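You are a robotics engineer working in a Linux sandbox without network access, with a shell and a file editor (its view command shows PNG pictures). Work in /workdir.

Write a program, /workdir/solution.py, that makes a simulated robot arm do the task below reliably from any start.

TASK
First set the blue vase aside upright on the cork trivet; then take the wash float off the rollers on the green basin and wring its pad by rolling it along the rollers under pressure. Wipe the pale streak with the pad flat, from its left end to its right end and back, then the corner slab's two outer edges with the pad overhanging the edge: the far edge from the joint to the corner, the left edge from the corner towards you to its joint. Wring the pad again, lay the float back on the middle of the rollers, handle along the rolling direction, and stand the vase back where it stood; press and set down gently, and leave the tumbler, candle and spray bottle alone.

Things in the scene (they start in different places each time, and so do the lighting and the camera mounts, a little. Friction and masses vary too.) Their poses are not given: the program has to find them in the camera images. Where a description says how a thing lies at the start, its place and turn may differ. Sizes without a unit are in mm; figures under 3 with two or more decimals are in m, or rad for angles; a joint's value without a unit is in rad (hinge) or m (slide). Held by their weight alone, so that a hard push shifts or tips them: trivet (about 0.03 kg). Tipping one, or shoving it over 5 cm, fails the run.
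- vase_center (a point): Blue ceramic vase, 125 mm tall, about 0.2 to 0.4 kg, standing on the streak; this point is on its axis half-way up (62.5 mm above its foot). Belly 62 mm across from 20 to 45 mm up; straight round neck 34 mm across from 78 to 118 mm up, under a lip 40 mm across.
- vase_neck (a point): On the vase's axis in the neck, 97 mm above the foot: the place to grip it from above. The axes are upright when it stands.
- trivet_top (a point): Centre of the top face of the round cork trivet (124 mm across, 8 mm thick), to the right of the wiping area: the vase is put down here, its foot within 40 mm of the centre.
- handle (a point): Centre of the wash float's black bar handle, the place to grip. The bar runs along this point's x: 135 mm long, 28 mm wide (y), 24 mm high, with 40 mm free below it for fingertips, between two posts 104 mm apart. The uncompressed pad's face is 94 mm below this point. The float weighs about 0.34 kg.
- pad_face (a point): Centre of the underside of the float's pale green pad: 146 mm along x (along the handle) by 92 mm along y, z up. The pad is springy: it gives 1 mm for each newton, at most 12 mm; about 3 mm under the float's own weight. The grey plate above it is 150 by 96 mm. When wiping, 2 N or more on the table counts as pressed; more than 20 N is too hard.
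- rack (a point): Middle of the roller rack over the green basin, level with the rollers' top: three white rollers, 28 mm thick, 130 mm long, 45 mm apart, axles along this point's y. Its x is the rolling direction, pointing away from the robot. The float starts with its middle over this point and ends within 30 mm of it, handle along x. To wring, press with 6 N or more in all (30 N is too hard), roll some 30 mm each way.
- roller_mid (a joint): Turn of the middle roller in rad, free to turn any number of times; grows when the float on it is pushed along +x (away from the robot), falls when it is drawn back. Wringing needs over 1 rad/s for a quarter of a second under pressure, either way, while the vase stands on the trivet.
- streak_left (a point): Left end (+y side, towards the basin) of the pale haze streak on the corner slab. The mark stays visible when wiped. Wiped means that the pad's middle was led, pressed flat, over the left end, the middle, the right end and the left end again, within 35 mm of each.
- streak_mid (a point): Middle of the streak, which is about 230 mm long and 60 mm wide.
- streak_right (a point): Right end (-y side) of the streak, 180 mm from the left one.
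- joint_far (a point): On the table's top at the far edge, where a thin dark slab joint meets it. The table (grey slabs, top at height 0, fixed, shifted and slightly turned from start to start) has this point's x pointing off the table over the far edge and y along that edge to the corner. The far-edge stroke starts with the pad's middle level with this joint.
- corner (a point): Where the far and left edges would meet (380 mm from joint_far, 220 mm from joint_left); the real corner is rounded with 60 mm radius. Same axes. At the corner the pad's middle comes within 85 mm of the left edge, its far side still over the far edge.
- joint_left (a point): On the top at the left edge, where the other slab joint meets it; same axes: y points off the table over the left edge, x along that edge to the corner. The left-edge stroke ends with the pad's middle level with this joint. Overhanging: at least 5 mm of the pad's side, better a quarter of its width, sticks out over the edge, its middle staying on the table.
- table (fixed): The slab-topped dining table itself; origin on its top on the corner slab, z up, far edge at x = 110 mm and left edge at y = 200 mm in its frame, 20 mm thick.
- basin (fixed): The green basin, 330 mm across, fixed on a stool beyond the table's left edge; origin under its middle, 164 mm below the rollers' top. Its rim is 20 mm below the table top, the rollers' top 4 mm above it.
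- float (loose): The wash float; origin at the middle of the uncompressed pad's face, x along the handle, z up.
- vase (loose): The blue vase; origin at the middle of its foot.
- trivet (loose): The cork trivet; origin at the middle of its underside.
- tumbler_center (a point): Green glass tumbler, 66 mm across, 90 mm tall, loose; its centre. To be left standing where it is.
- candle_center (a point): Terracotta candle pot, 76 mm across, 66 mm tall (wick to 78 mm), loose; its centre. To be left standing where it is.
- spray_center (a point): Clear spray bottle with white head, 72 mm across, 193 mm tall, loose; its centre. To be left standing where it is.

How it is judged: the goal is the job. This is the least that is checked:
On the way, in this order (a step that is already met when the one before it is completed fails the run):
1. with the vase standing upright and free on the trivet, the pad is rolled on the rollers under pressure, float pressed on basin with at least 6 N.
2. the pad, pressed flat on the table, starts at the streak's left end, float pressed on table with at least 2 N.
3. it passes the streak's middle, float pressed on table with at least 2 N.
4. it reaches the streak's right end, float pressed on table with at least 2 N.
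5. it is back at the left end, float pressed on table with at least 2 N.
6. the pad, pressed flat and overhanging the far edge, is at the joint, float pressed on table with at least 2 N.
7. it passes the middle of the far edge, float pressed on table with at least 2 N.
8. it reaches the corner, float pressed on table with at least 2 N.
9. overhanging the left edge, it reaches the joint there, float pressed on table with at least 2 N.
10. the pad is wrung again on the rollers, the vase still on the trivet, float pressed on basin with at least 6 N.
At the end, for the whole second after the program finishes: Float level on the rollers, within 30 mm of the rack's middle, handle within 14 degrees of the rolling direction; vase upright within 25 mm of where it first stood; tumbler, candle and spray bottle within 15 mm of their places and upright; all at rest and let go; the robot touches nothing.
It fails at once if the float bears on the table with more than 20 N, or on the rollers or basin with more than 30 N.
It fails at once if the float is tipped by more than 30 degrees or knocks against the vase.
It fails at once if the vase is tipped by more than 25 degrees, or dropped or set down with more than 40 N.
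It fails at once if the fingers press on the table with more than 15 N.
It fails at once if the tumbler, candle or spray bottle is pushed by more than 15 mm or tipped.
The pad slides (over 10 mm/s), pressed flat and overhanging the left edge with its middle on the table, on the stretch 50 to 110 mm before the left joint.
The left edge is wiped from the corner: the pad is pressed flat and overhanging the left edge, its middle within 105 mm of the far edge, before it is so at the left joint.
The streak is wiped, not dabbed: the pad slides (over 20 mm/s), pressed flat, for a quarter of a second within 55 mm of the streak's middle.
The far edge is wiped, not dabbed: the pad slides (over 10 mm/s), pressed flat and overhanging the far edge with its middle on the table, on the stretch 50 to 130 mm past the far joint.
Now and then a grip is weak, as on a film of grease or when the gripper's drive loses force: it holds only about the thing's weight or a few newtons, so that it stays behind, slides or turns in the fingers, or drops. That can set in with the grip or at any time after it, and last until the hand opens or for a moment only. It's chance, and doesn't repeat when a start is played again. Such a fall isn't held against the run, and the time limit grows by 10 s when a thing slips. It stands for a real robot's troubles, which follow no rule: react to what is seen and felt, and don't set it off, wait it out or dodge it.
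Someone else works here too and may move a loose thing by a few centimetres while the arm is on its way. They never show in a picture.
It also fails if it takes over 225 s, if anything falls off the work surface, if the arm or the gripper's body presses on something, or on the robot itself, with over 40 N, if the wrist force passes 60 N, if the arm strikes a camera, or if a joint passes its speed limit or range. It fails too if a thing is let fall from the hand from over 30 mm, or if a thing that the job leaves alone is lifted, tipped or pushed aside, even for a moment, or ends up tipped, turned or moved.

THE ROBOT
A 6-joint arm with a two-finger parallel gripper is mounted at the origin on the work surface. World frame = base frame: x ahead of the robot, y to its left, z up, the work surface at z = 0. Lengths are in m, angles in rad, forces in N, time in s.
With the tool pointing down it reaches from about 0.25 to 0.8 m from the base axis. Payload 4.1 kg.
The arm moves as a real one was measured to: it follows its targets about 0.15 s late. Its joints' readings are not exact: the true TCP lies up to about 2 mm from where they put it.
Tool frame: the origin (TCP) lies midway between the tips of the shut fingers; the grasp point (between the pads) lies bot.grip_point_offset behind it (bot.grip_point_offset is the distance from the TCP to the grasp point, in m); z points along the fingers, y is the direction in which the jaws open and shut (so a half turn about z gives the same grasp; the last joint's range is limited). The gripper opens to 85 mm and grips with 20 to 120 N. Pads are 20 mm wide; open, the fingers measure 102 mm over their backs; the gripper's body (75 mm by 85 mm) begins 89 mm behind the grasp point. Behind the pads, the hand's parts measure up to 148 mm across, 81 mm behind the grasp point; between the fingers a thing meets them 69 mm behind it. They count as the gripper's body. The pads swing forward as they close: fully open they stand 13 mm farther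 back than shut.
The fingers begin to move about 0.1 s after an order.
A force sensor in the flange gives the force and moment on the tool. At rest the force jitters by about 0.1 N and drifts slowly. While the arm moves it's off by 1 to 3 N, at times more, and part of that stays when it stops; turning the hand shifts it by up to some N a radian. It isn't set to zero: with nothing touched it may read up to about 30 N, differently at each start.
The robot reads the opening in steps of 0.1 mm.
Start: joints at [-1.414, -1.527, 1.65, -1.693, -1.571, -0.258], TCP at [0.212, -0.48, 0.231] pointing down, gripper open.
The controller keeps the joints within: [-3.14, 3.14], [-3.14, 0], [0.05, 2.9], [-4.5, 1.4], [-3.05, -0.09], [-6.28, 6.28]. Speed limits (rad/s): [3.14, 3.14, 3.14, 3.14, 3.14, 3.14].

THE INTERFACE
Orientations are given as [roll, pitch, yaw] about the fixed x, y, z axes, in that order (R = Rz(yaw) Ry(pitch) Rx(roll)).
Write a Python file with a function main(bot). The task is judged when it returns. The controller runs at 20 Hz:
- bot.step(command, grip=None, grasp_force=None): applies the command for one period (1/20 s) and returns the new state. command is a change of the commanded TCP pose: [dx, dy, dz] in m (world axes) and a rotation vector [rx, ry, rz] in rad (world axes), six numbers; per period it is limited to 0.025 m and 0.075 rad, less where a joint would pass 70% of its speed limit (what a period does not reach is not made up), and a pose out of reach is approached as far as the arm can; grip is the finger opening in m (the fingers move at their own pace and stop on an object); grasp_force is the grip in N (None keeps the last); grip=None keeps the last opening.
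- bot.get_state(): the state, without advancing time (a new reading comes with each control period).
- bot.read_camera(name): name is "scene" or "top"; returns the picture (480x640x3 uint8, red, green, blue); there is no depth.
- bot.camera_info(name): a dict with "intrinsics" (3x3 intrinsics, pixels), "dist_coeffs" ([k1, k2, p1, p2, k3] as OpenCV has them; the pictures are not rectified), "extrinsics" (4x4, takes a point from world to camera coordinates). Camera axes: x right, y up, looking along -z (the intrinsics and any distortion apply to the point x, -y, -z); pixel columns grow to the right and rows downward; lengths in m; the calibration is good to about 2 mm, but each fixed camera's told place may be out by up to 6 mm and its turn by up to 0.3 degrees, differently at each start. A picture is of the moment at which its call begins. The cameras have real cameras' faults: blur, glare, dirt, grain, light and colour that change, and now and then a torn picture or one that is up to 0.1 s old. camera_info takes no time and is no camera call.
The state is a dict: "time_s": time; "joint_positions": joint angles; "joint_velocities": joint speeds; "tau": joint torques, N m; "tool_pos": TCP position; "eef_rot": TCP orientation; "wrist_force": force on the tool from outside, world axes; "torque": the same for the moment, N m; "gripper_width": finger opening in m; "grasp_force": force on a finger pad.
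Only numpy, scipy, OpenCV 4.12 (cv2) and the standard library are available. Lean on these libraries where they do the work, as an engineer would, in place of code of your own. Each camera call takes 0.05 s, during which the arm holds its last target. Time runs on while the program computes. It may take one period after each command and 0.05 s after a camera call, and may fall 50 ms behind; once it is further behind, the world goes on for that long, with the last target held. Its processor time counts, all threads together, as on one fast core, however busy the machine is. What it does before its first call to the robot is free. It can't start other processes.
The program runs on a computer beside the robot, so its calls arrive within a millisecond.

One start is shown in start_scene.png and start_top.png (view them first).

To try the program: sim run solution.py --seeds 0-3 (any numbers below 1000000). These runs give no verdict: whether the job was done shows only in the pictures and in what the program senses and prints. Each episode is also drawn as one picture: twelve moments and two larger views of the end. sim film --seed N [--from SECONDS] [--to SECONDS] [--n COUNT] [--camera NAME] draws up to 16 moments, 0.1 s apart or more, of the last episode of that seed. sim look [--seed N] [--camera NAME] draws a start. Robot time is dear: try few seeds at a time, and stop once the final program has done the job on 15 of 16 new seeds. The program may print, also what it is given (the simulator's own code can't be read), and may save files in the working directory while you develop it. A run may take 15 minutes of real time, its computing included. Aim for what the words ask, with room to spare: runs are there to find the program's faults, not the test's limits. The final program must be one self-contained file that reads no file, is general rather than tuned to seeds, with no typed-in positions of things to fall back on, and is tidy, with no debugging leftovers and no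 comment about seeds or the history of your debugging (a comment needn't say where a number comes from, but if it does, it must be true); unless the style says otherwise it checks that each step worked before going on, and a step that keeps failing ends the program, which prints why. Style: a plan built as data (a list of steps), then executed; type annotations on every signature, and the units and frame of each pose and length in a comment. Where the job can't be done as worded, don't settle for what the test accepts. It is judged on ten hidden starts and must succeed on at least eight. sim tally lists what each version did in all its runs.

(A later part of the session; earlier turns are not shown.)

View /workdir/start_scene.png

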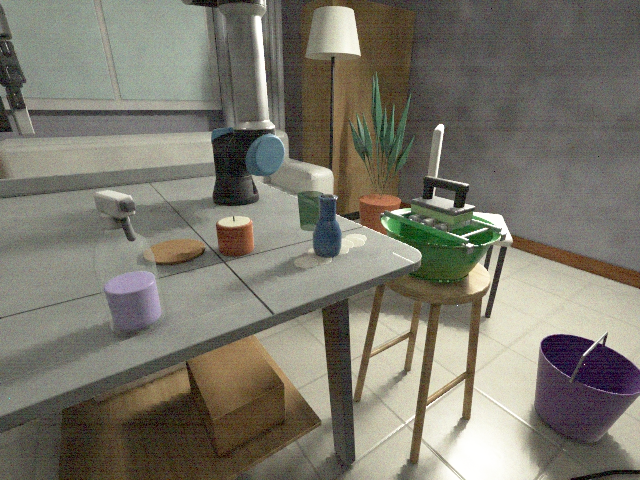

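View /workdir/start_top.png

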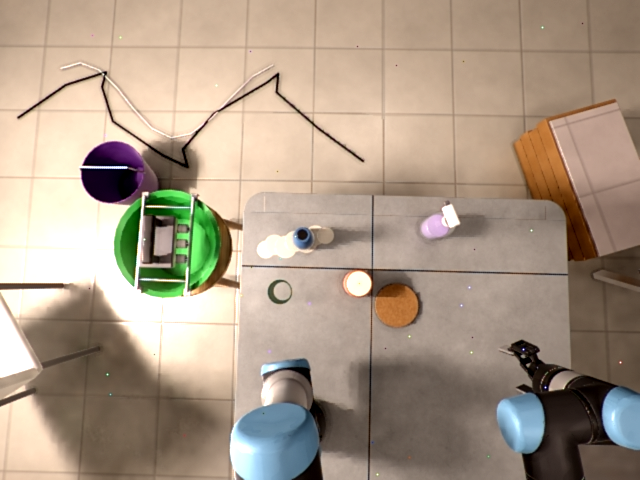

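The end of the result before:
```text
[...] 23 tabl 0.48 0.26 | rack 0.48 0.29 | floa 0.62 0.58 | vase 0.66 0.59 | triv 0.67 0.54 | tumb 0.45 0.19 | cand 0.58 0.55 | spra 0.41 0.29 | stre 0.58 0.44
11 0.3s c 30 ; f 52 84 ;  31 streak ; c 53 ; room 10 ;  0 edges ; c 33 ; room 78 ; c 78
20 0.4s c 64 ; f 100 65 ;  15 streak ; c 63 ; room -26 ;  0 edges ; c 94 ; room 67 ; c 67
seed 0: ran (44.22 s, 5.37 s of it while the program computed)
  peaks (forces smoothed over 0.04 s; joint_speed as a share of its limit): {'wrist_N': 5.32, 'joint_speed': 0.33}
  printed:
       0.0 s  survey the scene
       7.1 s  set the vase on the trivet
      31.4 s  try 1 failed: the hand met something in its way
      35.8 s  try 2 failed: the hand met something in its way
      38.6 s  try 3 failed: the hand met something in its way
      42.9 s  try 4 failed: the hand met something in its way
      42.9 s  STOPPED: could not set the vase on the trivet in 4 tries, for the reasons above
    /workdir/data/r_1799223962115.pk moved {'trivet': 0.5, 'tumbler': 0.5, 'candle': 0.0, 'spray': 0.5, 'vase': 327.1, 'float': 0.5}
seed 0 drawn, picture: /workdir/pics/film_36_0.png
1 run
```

```bash
cd /workdir; cat > dev/plot.py <<'E'
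import sys,glob,pickle,numpy as np,cv2
fs=sorted(glob.glob('/workdir/data/r_*'))
a=sys.argv[1];f=[x for x in fs if a in x][0] if len(a)>4 else fs[int(a)]
D=pickle.load(open(f,'rb'));L=D['log']
t0,t1=map(float,sys.argv[2:4]) if len(sys.argv)>3 else (0,L[-1,0])
L=L[(L[:,0]>=t0)&(L[:,0]<=t1)]
W=1800;rows=[]
for name,cols,k in(('xy',[1,2],1),('z mm',[3],1e3),('Fxy',[5,6],1),('Fz',[7],1),('width',[8],1e3),('grip',[9],1)):
    im=np.full((200,W,3),255,np.uint8);Y=L[:,cols]*k
    if name=='z mm':Y=np.minimum(Y,135)
    lo,hi=Y.min(),Y.max()+1e-6
    X=lambda t:(60+(t-t0)/(t1-t0)*(W-70))
    st=10 if t1-t0>60 else 2 if t1-t0>20 else 1
    for t in np.arange(np.ceil(t0/st)*st,t1,st): cv2.line(im,(int(X(t)),0),(int(X(t)),200),(225,)*3);cv2.putText(im,'%g'%t,(int(X(t)),196),0,.35,(0,0,0))
    for v in np.linspace(lo,hi,5): y=int(185-(v-lo)/(hi-lo)*170);cv2.line(im,(60,y),(W,y),(225,)*3);cv2.putText(im,'%.2f'%v,(2,y),0,.4,(0,0,0))
    for t,_ in D['ev']: cv2.line(im,(int(X(t)),0),(int(X(t)),200),(0,180,0))
    for y,c in zip(Y.T,((200,0,0),(0,0,200))): cv2.polylines(im,[np.c_[X(L[:,0]),185-(y-lo)/(hi-lo)*170].astype(np.int32)],False,c)
    cv2.putText(im,name,(70,12),0,.5,(0,0,0));rows.append(im)
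cv2.imwrite('/tmp/p.png',np.vstack(rows))
E
python3 dev/plot.py -1
```

View /tmp/p.png

View /workdir/pics/film_36_0.png

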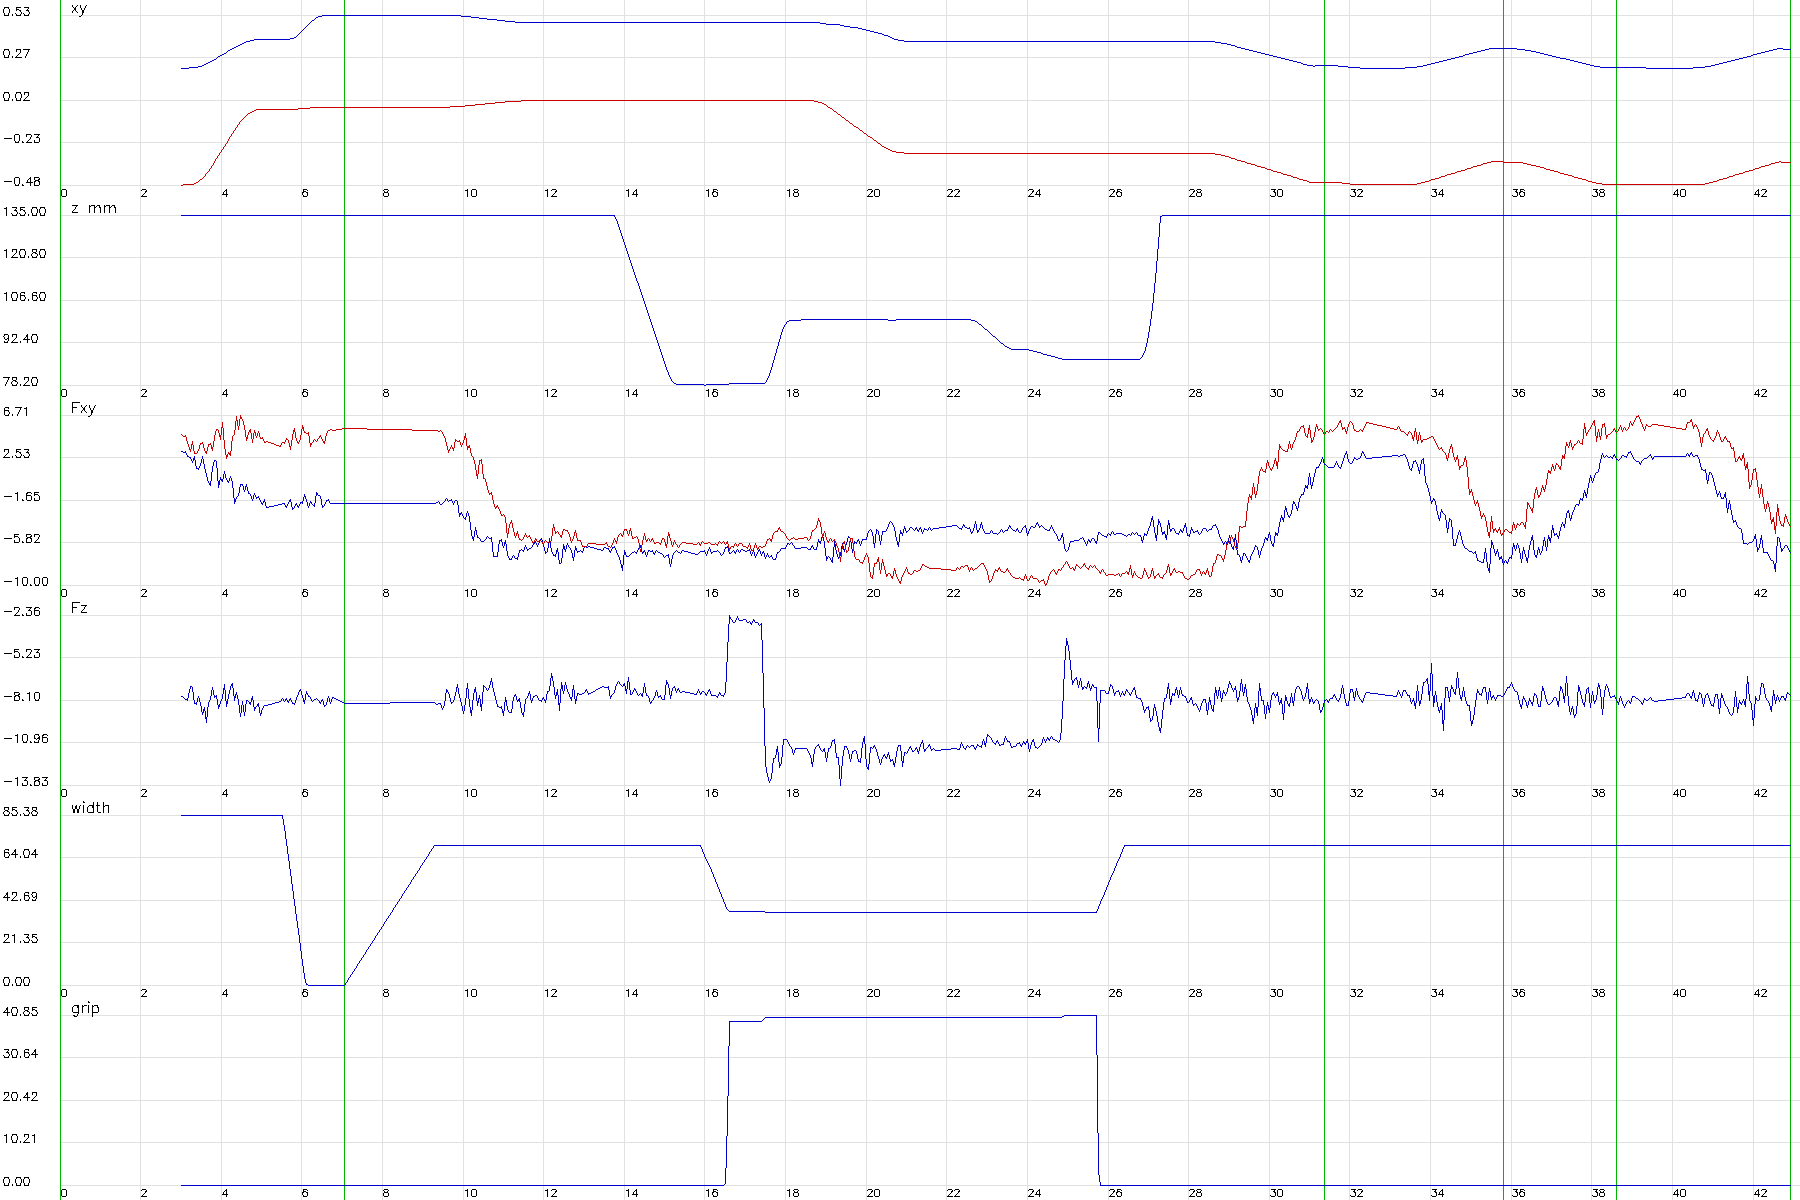

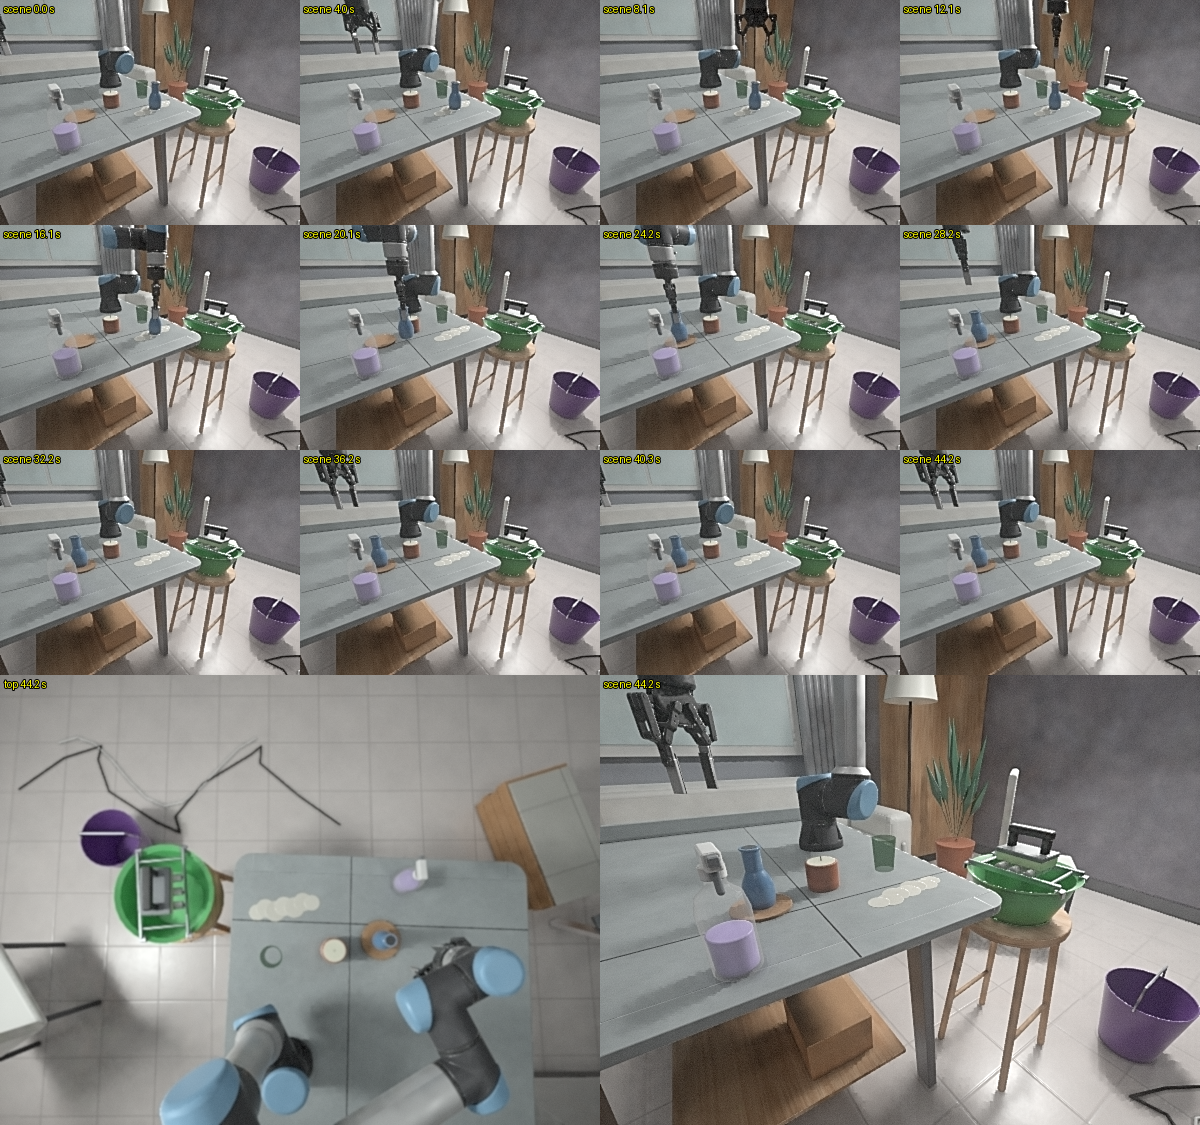

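```bash
cd /workdir; python3 - <<'E'
s=open('solution.py').read()
def R(a,b):
    global s
    assert s.count(a)==1,a
    s=s.replace(a,b)
R('''        before = np.array(self.state["wrist_force"])
''','''        before = self.tool_force()
''')
R('''np.linalg.norm(self.state["wrist_force"] - before) > limit''','''np.linalg.norm(self.tool_force() - before) > limit''')
R('''    def follow(self''','''    def tool_force(self) -> Array:
        """The wrist force [N] in axes that turn with the hand, as the sensor's offset does."""
        return turned(self.state["wrist_force"], -self.state["eef_rot"][2])

    def follow(self''')
R('''        self.park = self.arm.target.copy()  # TCP pose that leaves both cameras a free view
''','''        self.park = np.append(self.arm.target[:3], 0.0)  # TCP pose out of both cameras' way
''')
open('solution.py','w').write(s)
import pickle,glob,numpy as np,sys
from solution import turned
L=pickle.load(open(sorted(glob.glob('data/r_*'))[-1],'rb'))['log']
F=turned(L[:,5:8],-L[:,4]);print(F[::40].round(1))
E
sim run dev/wrap.py --seeds 0;  python3 dev/plot.py -1
```

View /tmp/p.png

```text
[[ -3.1   4.8  -7.9]
 [ -4.4   2.3  -8.7]
 [ -3.6   1.5  -8.2]
 [ -8.4   1.1  -7.9]
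 [ -8.    2.8  -7.6]
 [ -8.7   1.9  -7.6]
 [ -8.4   1.7 -11.6]
 [ -9.5   2.2 -11.6]
 [ -9.4   3.4 -10.4]
 [ -8.9   5.1  -4.5]
 [-10.    2.9  -8.5]
 [ -7.7   1.5  -6.9]
 [ -3.9   4.2  -8.4]
 [ -3.7   3.5  -8.4]
 [ -8.4   2.4  -7.8]
 [ -3.5   2.3  -7.6]
 [ -4.4   4.8  -7.7]
 [ -7.6   1.2  -8.4]]
seed 0: ran (93.62 s, 6.52 s of it while the program computed)
  peaks (forces smoothed over 0.04 s; joint_speed as a share of its limit): {'wrist_N': 5.33, 'joint_speed': 0.36}
  printed:
       0.0 s  survey the scene
       7.0 s  set the vase on the trivet
      30.4 s  the vase stands 2 mm from its place
      30.4 s  find the streak
      32.1 s  wring the pad
      41.6 s  try 1 failed: the fingers closed to 24 mm on the float
      58.5 s  try 2 failed: the fingers closed to 24 mm on the float
      75.4 s  try 3 failed: the fingers closed to 24 mm on the float
      92.3 s  try 4 failed: the fingers closed to 24 mm on the float
      92.3 s  STOPPED: could not wring the pad in 4 tries, for the reasons above
    /workdir/data/r_1799224108823.pk moved {'trivet': 0.0, 'tumbler': 0.0, 'candle': 0.0, 'spray': 0.5, 'vase': 326.8, 'float': 1.5}
seed 0 drawn, picture: /workdir/pics/film_37_0.png
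1 run
```

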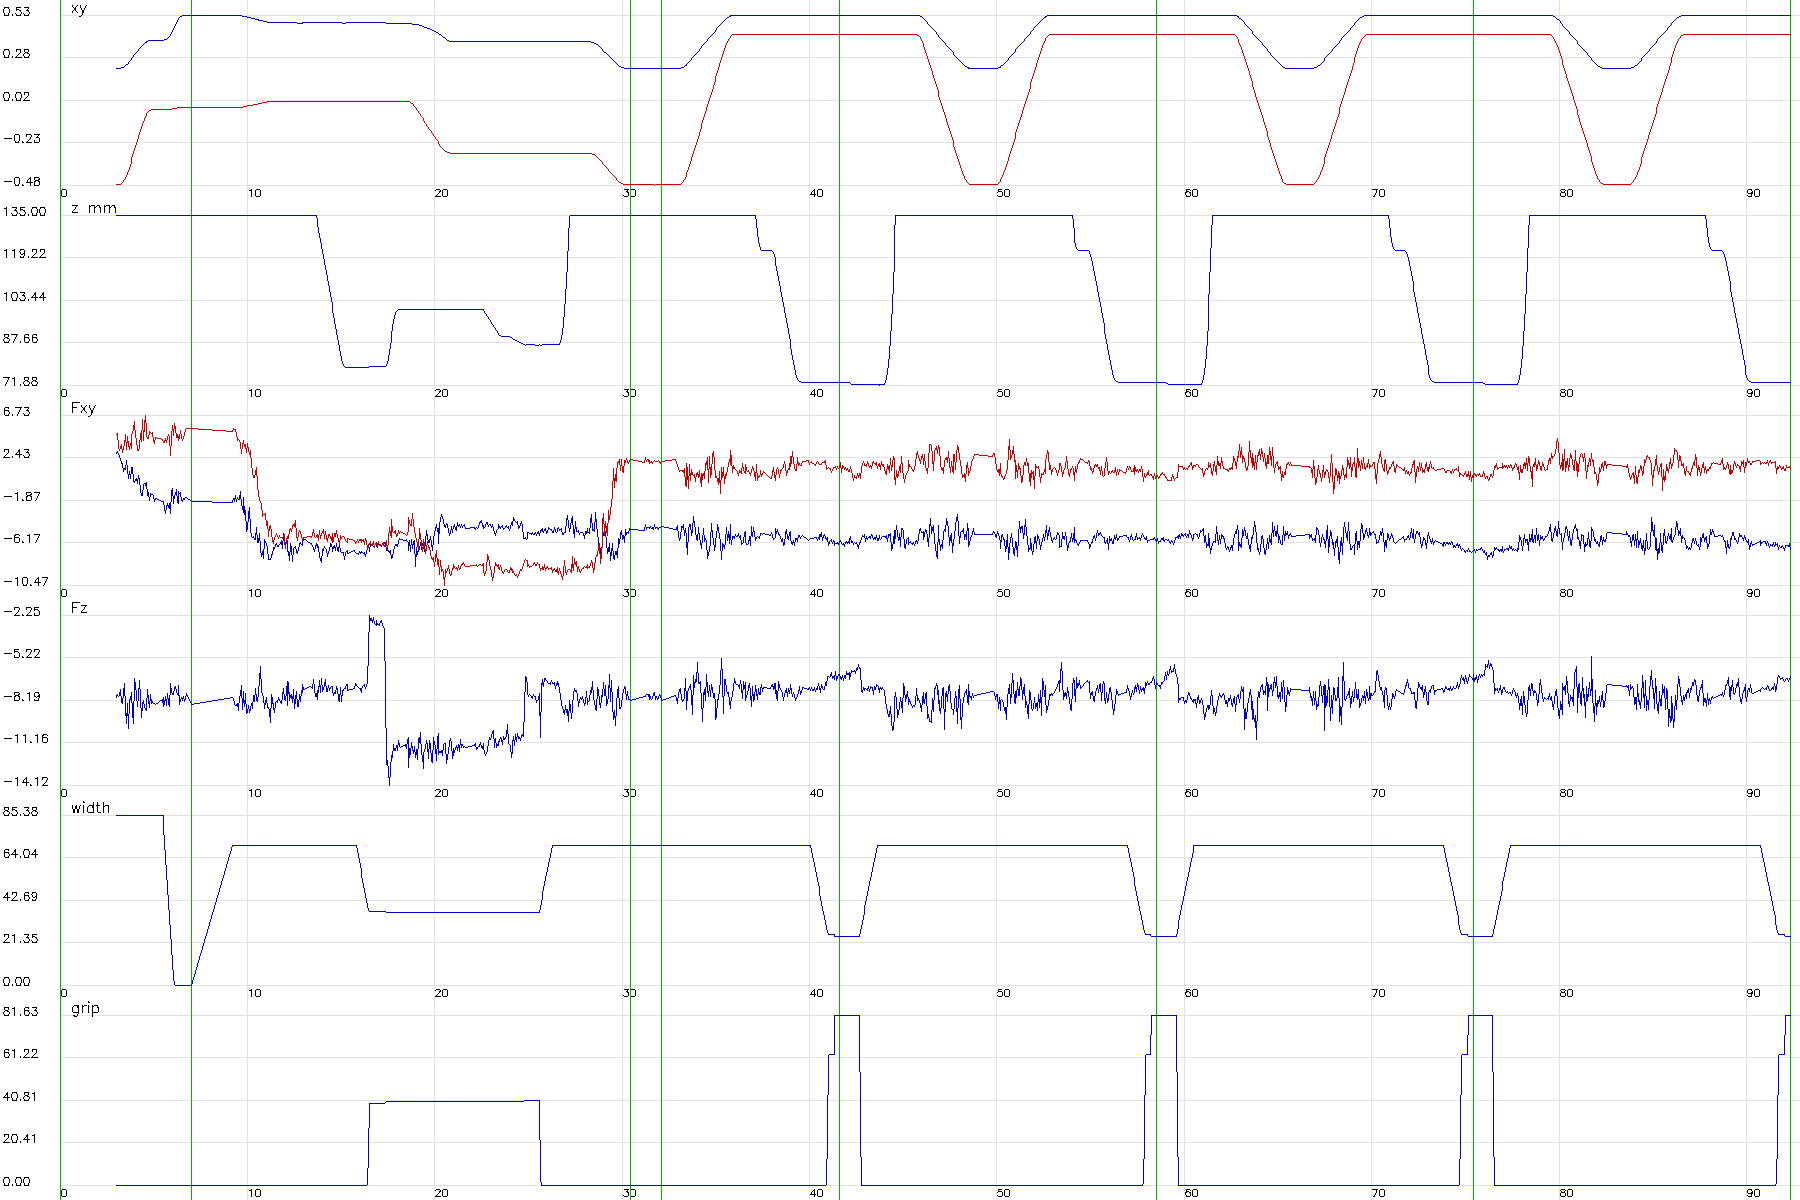

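```bash
cd /workdir; cat > dev/ed.py <<'E'
s=open('/workdir/solution.py').read()
def R(a,b):
    global s
    assert s.count(a)==1,(s.count(a),a)
    s=s.replace(a,b);open('/workdir/solution.py','w').write(s)
E
PYTHONPATH=dev python3 - <<'E'
from ed import R
R("width: float  # between the pads [m]","width: float  # that the gripper reads on it [m]; the fingers give under load")
R("0.125, 0.034, 40.0","0.125, 0.036, 40.0");R("0.106, 0.028, 80.0","0.106, 0.024, 80.0")
R("if not -0.003 < self.held_width - grip.width < 0.008:","if abs(self.held_width - grip.width) > 0.006:")
R("before = self.tool_force()\n","before = self.tool_force()\n        limit += 3.0 * np.ptp(path[:, 3])  # turning the hand shifts the reading\n")
E
sim run dev/wrap.py --seeds 0;  python3 dev/plot.py -1 30 135
```

View /tmp/p.png

```text
seed 0: ran (134.2 s, 6.05 s of it while the program computed)
  peaks (forces smoothed over 0.04 s; joint_speed as a share of its limit): {'wrist_N': 6.68, 'joint_speed': 0.36}
  printed:
       0.0 s  survey the scene
       6.9 s  set the vase on the trivet
      30.3 s  the vase stands 2 mm from its place
      30.3 s  find the streak
      32.0 s  wring the pad
      54.0 s  pressed with 9.2 N at the start, 7.8 N at the end
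      54.0 s  wipe the streak
      54.0 s  the path keeps within 0 mm of the streak
      69.6 s  pressed with 7.6 N at the start, 7.8 N at the end
      69.6 s  wipe the far and left edges
      69.6 s  the path keeps within 0 mm of the edges
      88.0 s  pressed with 7.0 N at the start, 7.9 N at the end
      88.0 s  wring the pad again
     100.8 s  pressed with 9.3 N at the start, 10.2 N at the end
     100.8 s  lay the float on the rollers
     109.6 s  the float stands 3 mm from its place
     109.6 s  stand the vase where it stood
     132.2 s  the vase stands 2 mm from its place
     132.2 s  done
    /workdir/data/r_1799224279666.pk moved {'trivet': 0.0, 'tumbler': 0.0, 'candle': 0.0, 'spray': 0.5, 'vase': 2.1, 'float': 9.6}
seed 0 drawn, picture: /workdir/pics/film_38_0.png
1 run
```

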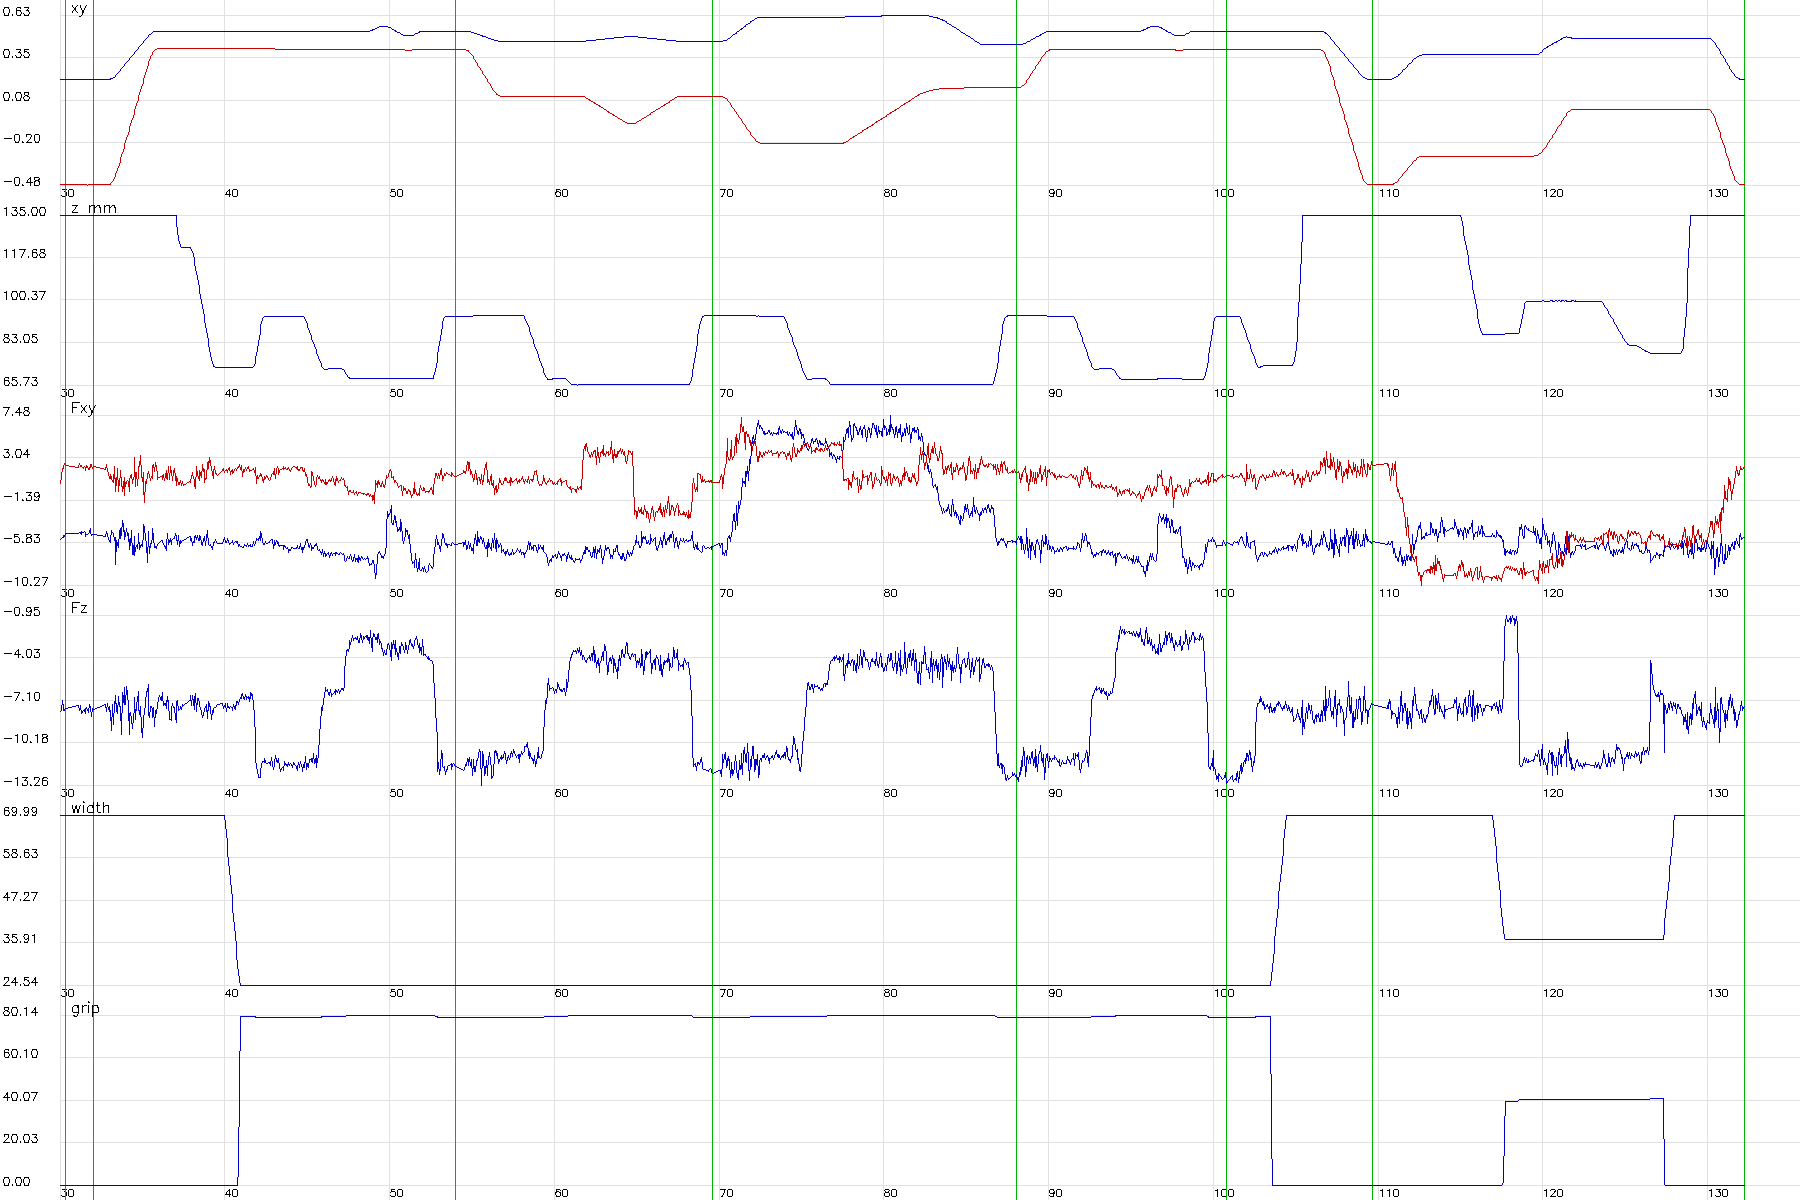

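```bash
cd /workdir; sim film --seed 0 --from 76.5 --to 87 --n 8 --camera scene; sim film --seed 0 --from 48 --to 52.5 --n 8 --camera scene
```

```text
picture: /workdir/pics/part_0_0.png
picture: /workdir/pics/part_1_0.png
```

View /workdir/pics/part_0_0.png

View /workdir/pics/part_1_0.png

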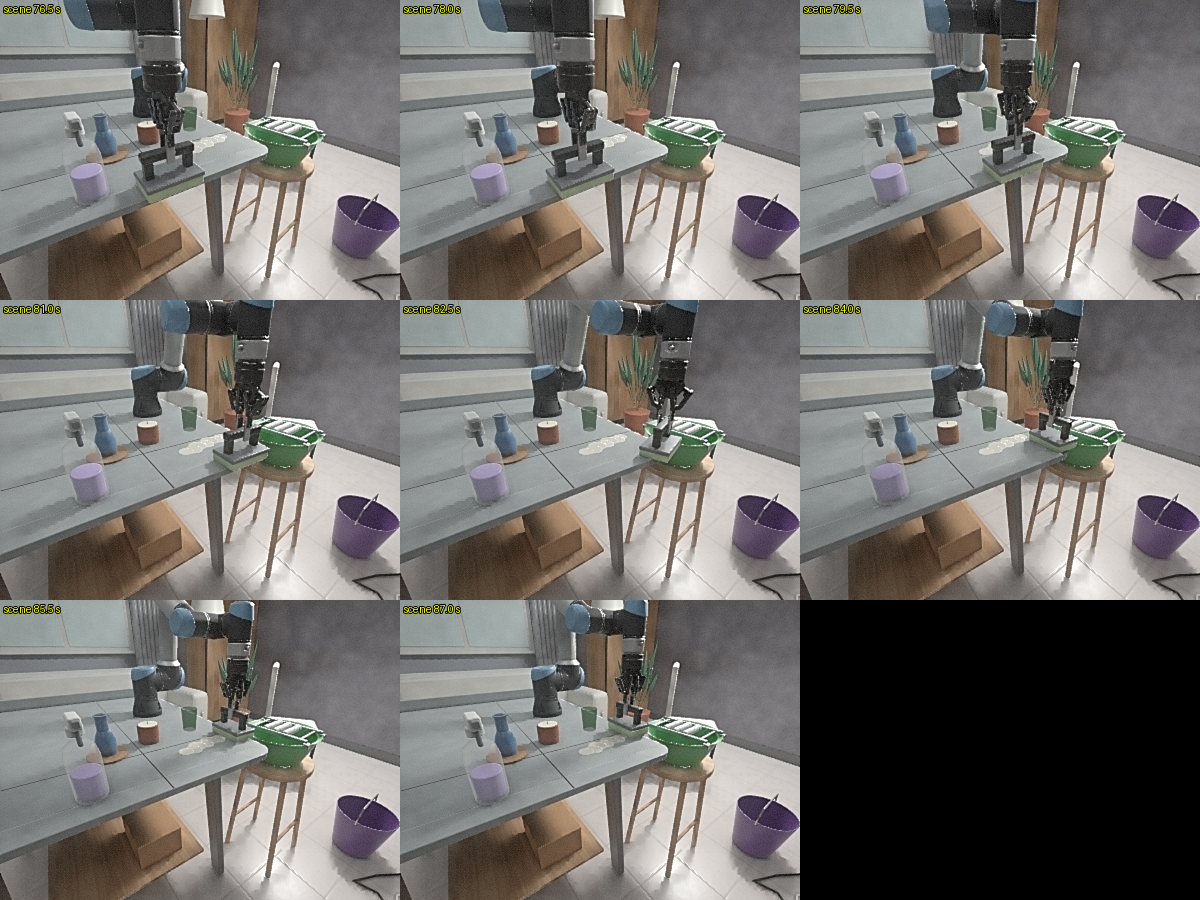

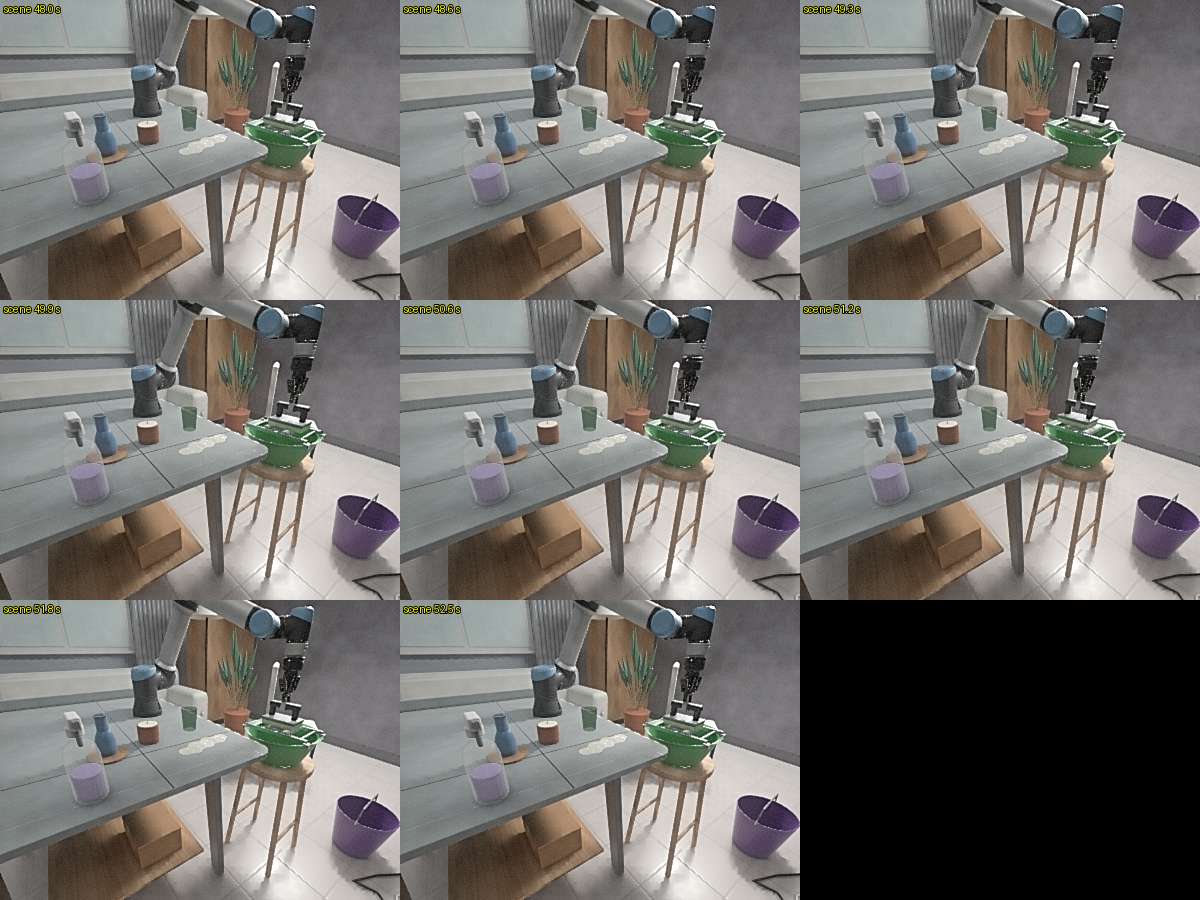

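```bash
cd /workdir; cat > dev/cop.py <<'E'
import sys,glob,pickle,numpy as np
sys.path.insert(0,'/workdir')
from solution import *
fs=sorted(glob.glob('/workdir/data/r_*'));D=pickle.load(open(fs[int(sys.argv[1])],'rb'));L=D['log'];rk=D['poses']['rack']
for t0,t1 in zip(*[iter(map(float,sys.argv[2:]))]*2):
    l=L[(L[:,0]>t0)&(L[:,0]<t1)];b=l[:8].mean(0)
    F=turned(l[:,5:8]-b[5:8],-rk[3]);M=turned(l[:,10:13]-b[10:13],-rk[3]);x=to_local(rk,l[:,1:4])
    for k in range(0,len(l)-3,3):
        f=F[k:k+3].mean(0);m=M[k:k+3].mean(0);h=.208+.072
        print('%.2f x %5.1f z %5.1f  F %5.1f %5.1f %5.1f  My %5.2f'%(l[k+1,0],x[k+1,0]*1e3,x[k+1,2]*1e3,*f,m[1]), ' cop_in_rack %5.0f'%((x[k+1,0]+(-m[1]-h*f[0])/f[2])*1e3) if f[2]>3 else '')
E
python3 dev/cop.py -1 44 53.5 90.8 100
```

```text
44.09 x  -0.2 z  89.8  F   0.0   0.1   0.1  My -0.00 
44.39 x  -0.2 z  89.8  F   0.0   0.1  -0.2  My  0.00 
44.54 x  -0.2 z  89.8  F   0.1  -0.1   0.1  My -0.00 
44.69 x  -0.2 z  89.8  F  -0.2   0.0  -0.1  My  0.00 
44.84 x  -0.2 z  89.0  F   0.1  -0.4   0.3  My -0.01 
44.99 x  -0.2 z  86.6  F   0.8  -1.0   0.0  My -0.03 
45.14 x  -0.2 z  83.7  F   0.0  -1.8   0.3  My -0.01 
45.29 x  -0.2 z  80.8  F  -0.1  -0.9   0.4  My -0.01 
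45.44 x  -0.2 z  77.9  F  -0.0  -1.5   0.6  My -0.00 
45.59 x  -0.2 z  75.0  F   0.2  -1.2   0.3  My -0.01 
45.74 x  -0.2 z  72.1  F  -0.4  -1.0   2.1  My  0.06 
45.89 x  -0.1 z  69.5  F  -0.6  -1.2   4.1  My  0.24  cop_in_rack   -17
46.04 x  -0.1 z  68.2  F  -0.8  -1.4   5.2  My  0.32  cop_in_rack   -18
46.19 x  -0.1 z  68.2  F  -0.9  -1.4   5.6  My  0.29  cop_in_rack    -8
46.34 x  -0.1 z  68.3  F  -0.8  -1.2   5.3  My  0.25  cop_in_rack    -2
46.49 x  -0.1 z  68.3  F  -0.8  -1.1   5.3  My  0.24  cop_in_rack    -6
46.64 x  -0.1 z  68.3  F  -0.7  -1.2   5.4  My  0.24  cop_in_rack    -9
46.79 x  -0.1 z  68.3  F  -0.7  -1.1   5.3  My  0.25  cop_in_rack   -10
46.94 x  -0.1 z  68.3  F  -0.8  -1.3   5.4  My  0.25  cop_in_rack    -7
47.09 x  -0.1 z  68.3  F  -0.7  -1.1   5.6  My  0.25  cop_in_rack   -12
47.24 x  -0.1 z  67.7  F  -1.0  -1.2   6.0  My  0.36  cop_in_rack   -11
47.39 x  -0.0 z  66.0  F  -1.4  -1.8   8.1  My  0.45  cop_in_rack    -8
47.54 x   0.0 z  64.7  F  -1.3  -2.4   8.7  My  0.50  cop_in_rack   -15
47.69 x   0.0 z  64.3  F  -1.3  -2.4   9.1  My  0.51  cop_in_rack   -17
47.84 x   0.1 z  64.3  F  -1.3  -2.4   9.2  My  0.52  cop_in_rack   -16
47.99 x   0.1 z  64.3  F  -1.5  -2.5   9.3  My  0.51  cop_in_rack    -9
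48.14 x   0.1 z  64.3  F  -1.3  -2.4   9.0  My  0.52  cop_in_rack   -16
48.29 x   0.1 z  64.3  F  -1.3  -2.5   9.3  My  0.52  cop_in_rack   -16
48.44 x   0.1 z  64.3  F  -1.4  -2.5   9.3  My  0.52  cop_in_rack   -13
48.59 x   0.1 z  64.3  F  -1.4  -2.6   9.3  My  0.51  cop_in_rack   -14
48.74 x   0.2 z  64.3  F  -1.6  -2.6   9.2  My  0.55  cop_in_rack   -12
48.89 x   2.6 z  64.3  F  -1.9  -2.7   9.0  My  0.62  cop_in_rack    -8
49.04 x  10.1 z  64.3  F  -1.8  -3.1   9.4  My  0.57  cop_in_rack     3
49.19 x  18.9 z  64.4  F  -2.4  -1.2   9.1  My  0.52  cop_in_rack    35
49.34 x  26.9 z  64.4  F  -0.7  -1.6   9.3  My  0.36  cop_in_rack    10
49.49 x  29.7 z  64.3  F  -1.0  -1.7   8.8  My  0.39  cop_in_rack    18
49.64 x  30.1 z  64.4  F  -1.1  -1.7   8.3  My  0.40  cop_in_rack    18
49.79 x  30.0 z  64.4  F   0.6  -1.2   8.1  My -0.06  cop_in_rack    15
49.94 x  26.0 z  64.6  F   3.5  -1.0   8.8  My -0.69  cop_in_rack    -6
50.09 x  17.7 z  64.6  F   3.6  -0.8   8.3  My -0.61  cop_in_rack   -31
50.24 x   8.8 z  64.6  F   2.6  -1.3   8.7  My -0.55  cop_in_rack   -13
50.39 x  -0.2 z  64.5  F   2.8  -1.6   8.6  My -0.50  cop_in_rack   -32
50.54 x  -9.2 z  64.5  F   1.7  -1.9   8.2  My -0.44  cop_in_rack   -15
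50.69 x -18.2 z  64.5  F   2.2  -1.9   8.5  My -0.39  cop_in_rack   -45
50.84 x -26.3 z  64.5  F   0.6  -2.3   8.5  My -0.24  cop_in_rack   -19
50.99 x -29.1 z  64.5  F   1.5  -2.5   8.7  My -0.25  cop_in_rack   -48
51.14 x -29.5 z  64.4  F   1.2  -2.5   8.6  My -0.26  cop_in_rack   -36
51.29 x -29.3 z  64.4  F  -0.3  -2.6   9.0  My  0.15  cop_in_rack   -37
51.44 x -25.7 z  64.3  F  -1.7  -2.1   8.8  My  0.66  cop_in_rack   -45
51.59 x -18.2 z  64.3  F  -1.7  -2.4   9.2  My  0.66  cop_in_rack   -40
51.74 x -10.1 z  64.3  F  -2.1  -2.6   8.8  My  0.65  cop_in_rack   -16
51.89 x  -2.8 z  64.3  F  -2.5  -1.9   8.3  My  0.54  cop_in_rack    16
52.04 x  -0.3 z  64.3  F  -2.4  -2.0   8.5  My  0.55  cop_in_rack    14
52.19 x   0.1 z  64.3  F  -2.5  -2.1   8.1  My  0.55  cop_in_rack    19
52.34 x   0.1 z  64.3  F  -2.5  -2.2   7.9  My  0.55  cop_in_rack    19
52.49 x   0.1 z  64.3  F  -2.0  -2.0   7.7  My  0.56  cop_in_rack    -0
52.64 x   0.1 z  64.5  F  -1.9  -2.2   7.1  My  0.48  cop_in_rack     6
52.79 x   0.0 z  67.8  F   0.4  -0.9   4.3  My  0.11  cop_in_rack   -52
52.94 x  -0.2 z  73.9  F   0.4  -0.9   0.7  My -0.04 
53.09 x  -0.2 z  80.8  F   0.1  -0.5   0.1  My  0.00 
53.24 x  -0.1 z  87.3  F   1.2  -1.2   0.2  My -0.04 
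53.39 x  -0.2 z  89.5  F   0.4  -0.6  -0.3  My -0.01 
90.88 x  -0.2 z  89.8  F   0.0  -0.1  -0.1  My  0.00 
91.18 x  -0.2 z  89.8  F  -0.1  -0.1   0.1  My  0.00 
91.33 x  -0.2 z  89.8  F   0.1   0.2  -0.0  My -0.00 
91.48 x  -0.2 z  89.7  F   0.1  -0.0   0.3  My -0.00 
91.63 x  -0.2 z  88.3  F  -0.0  -0.2   0.2  My -0.02 
91.78 x  -0.2 z  85.6  F   0.5  -0.5   0.4  My -0.01 
91.93 x  -0.2 z  82.8  F   0.2  -0.4  -0.5  My -0.01 
92.08 x  -0.2 z  79.9  F   1.2  -0.2  -0.0  My -0.04 
92.23 x  -0.2 z  77.0  F   1.3   0.6   0.4  My -0.04 
92.38 x  -0.2 z  74.1  F   0.4   0.4   0.1  My -0.02 
92.53 x  -0.2 z  71.2  F   0.2  -0.4   2.5  My  0.12 
92.68 x  -0.1 z  68.9  F  -0.7  -0.8   4.6  My  0.28  cop_in_rack   -22
92.83 x  -0.1 z  68.1  F  -0.7  -1.0   5.2  My  0.32  cop_in_rack   -26
92.98 x  -0.1 z  68.2  F  -0.6  -0.9   5.2  My  0.27  cop_in_rack   -18
93.13 x  -0.1 z  68.3  F  -0.4  -1.0   5.1  My  0.24  cop_in_rack   -26
93.28 x  -0.1 z  68.3  F  -0.5  -1.0   5.2  My  0.23  cop_in_rack   -19
93.43 x  -0.1 z  68.3  F  -0.4  -1.1   4.9  My  0.24  cop_in_rack   -25
93.58 x  -0.1 z  68.3  F  -0.5  -1.1   4.8  My  0.23  cop_in_rack   -17
93.73 x  -0.1 z  68.3  F  -0.6  -1.1   4.9  My  0.22  cop_in_rack   -10
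93.88 x  -0.1 z  68.2  F  -0.6  -1.1   5.1  My  0.26  cop_in_rack   -18
94.03 x  -0.0 z  67.3  F  -1.1  -1.2   6.5  My  0.37  cop_in_rack   -10
94.18 x  -0.0 z  65.6  F  -0.9  -1.7   8.4  My  0.45  cop_in_rack   -22
94.33 x   0.0 z  64.4  F  -0.6  -1.5   9.3  My  0.49  cop_in_rack   -35
94.48 x   0.1 z  64.1  F  -1.1  -1.7   9.3  My  0.51  cop_in_rack   -23
94.63 x   0.1 z  64.1  F  -1.1  -1.5   9.3  My  0.51  cop_in_rack   -23
94.78 x   0.1 z  64.1  F  -1.0  -1.4   9.4  My  0.51  cop_in_rack   -24
94.93 x   0.1 z  64.1  F  -1.1  -1.5   9.3  My  0.50  cop_in_rack   -20
95.08 x   0.1 z  64.1  F  -1.2  -1.7   9.2  My  0.51  cop_in_rack   -18
95.23 x   0.2 z  64.1  F  -1.4  -1.7   9.2  My  0.52  cop_in_rack   -12
95.38 x   0.2 z  64.1  F  -1.2  -1.9   9.2  My  0.52  cop_in_rack   -21
95.53 x   0.2 z  64.1  F  -1.6  -1.7   9.3  My  0.55  cop_in_rack   -12
95.68 x   2.6 z  64.1  F  -2.0  -2.2   8.6  My  0.61  cop_in_rack    -3
95.83 x  10.1 z  64.1  F  -2.7  -1.7   8.7  My  0.57  cop_in_rack    31
95.98 x  18.9 z  64.1  F  -1.9  -1.0   9.0  My  0.51  cop_in_rack    20
96.13 x  27.0 z  64.1  F  -1.2  -1.2   8.6  My  0.39  cop_in_rack    21
96.28 x  29.7 z  64.1  F  -0.9  -1.9   8.4  My  0.39  cop_in_rack    13
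96.43 x  30.1 z  64.1  F  -1.3  -1.3   8.2  My  0.40  cop_in_rack    26
96.58 x  30.0 z  64.2  F   0.2  -0.7   8.0  My -0.05  cop_in_rack    27
96.73 x  26.0 z  64.3  F   3.3  -0.2   8.3  My -0.69  cop_in_rack    -3
96.88 x  17.8 z  64.3  F   3.0  -0.5   8.1  My -0.61  cop_in_rack   -11
97.03 x   8.9 z  64.3  F   3.0  -1.5   8.8  My -0.56  cop_in_rack   -22
97.18 x  -0.2 z  64.3  F   2.9  -1.7   8.8  My -0.50  cop_in_rack   -34
97.33 x  -9.2 z  64.3  F   2.5  -1.0   9.0  My -0.44  cop_in_rack   -37
97.48 x -18.2 z  64.2  F   2.9  -0.9   8.9  My -0.42  cop_in_rack   -61
97.63 x -26.2 z  64.2  F   1.5  -2.3   8.4  My -0.26  cop_in_rack   -46
97.78 x -29.0 z  64.2  F   1.7  -1.4   8.5  My -0.26  cop_in_rack   -56
97.93 x -29.4 z  64.2  F   2.0  -1.2   8.6  My -0.28  cop_in_rack   -62
98.08 x -29.3 z  64.2  F   0.5  -1.4   8.3  My  0.13  cop_in_rack   -62
98.23 x -25.6 z  64.1  F  -1.4  -1.5   8.6  My  0.65  cop_in_rack   -56
98.38 x -18.2 z  64.0  F  -1.9  -1.4   9.1  My  0.67  cop_in_rack   -33
98.53 x -10.1 z  64.0  F  -1.5  -0.8   8.7  My  0.64  cop_in_rack   -37
98.68 x  -2.8 z  64.1  F  -1.8  -0.6   9.0  My  0.53  cop_in_rack    -7
98.83 x  -0.3 z  64.0  F  -1.8  -0.5   8.9  My  0.53  cop_in_rack    -3
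98.98 x   0.1 z  64.1  F  -1.8  -0.3   8.9  My  0.55  cop_in_rack    -4
99.13 x   0.1 z  64.1  F  -2.0  -0.2   8.8  My  0.54  cop_in_rack     1
99.28 x   0.1 z  64.1  F  -1.8  -0.6   9.0  My  0.55  cop_in_rack    -6
99.43 x   0.1 z  64.2  F  -1.3  -0.5   8.3  My  0.47  cop_in_rack   -11
99.58 x   0.1 z  67.6  F   0.2  -0.4   4.7  My  0.10  cop_in_rack   -32
99.73 x  -0.2 z  73.7  F   0.8  -0.5   0.0  My -0.04 
99.88 x  -0.2 z  80.7  F   0.9  -0.0  -0.4  My -0.02
```

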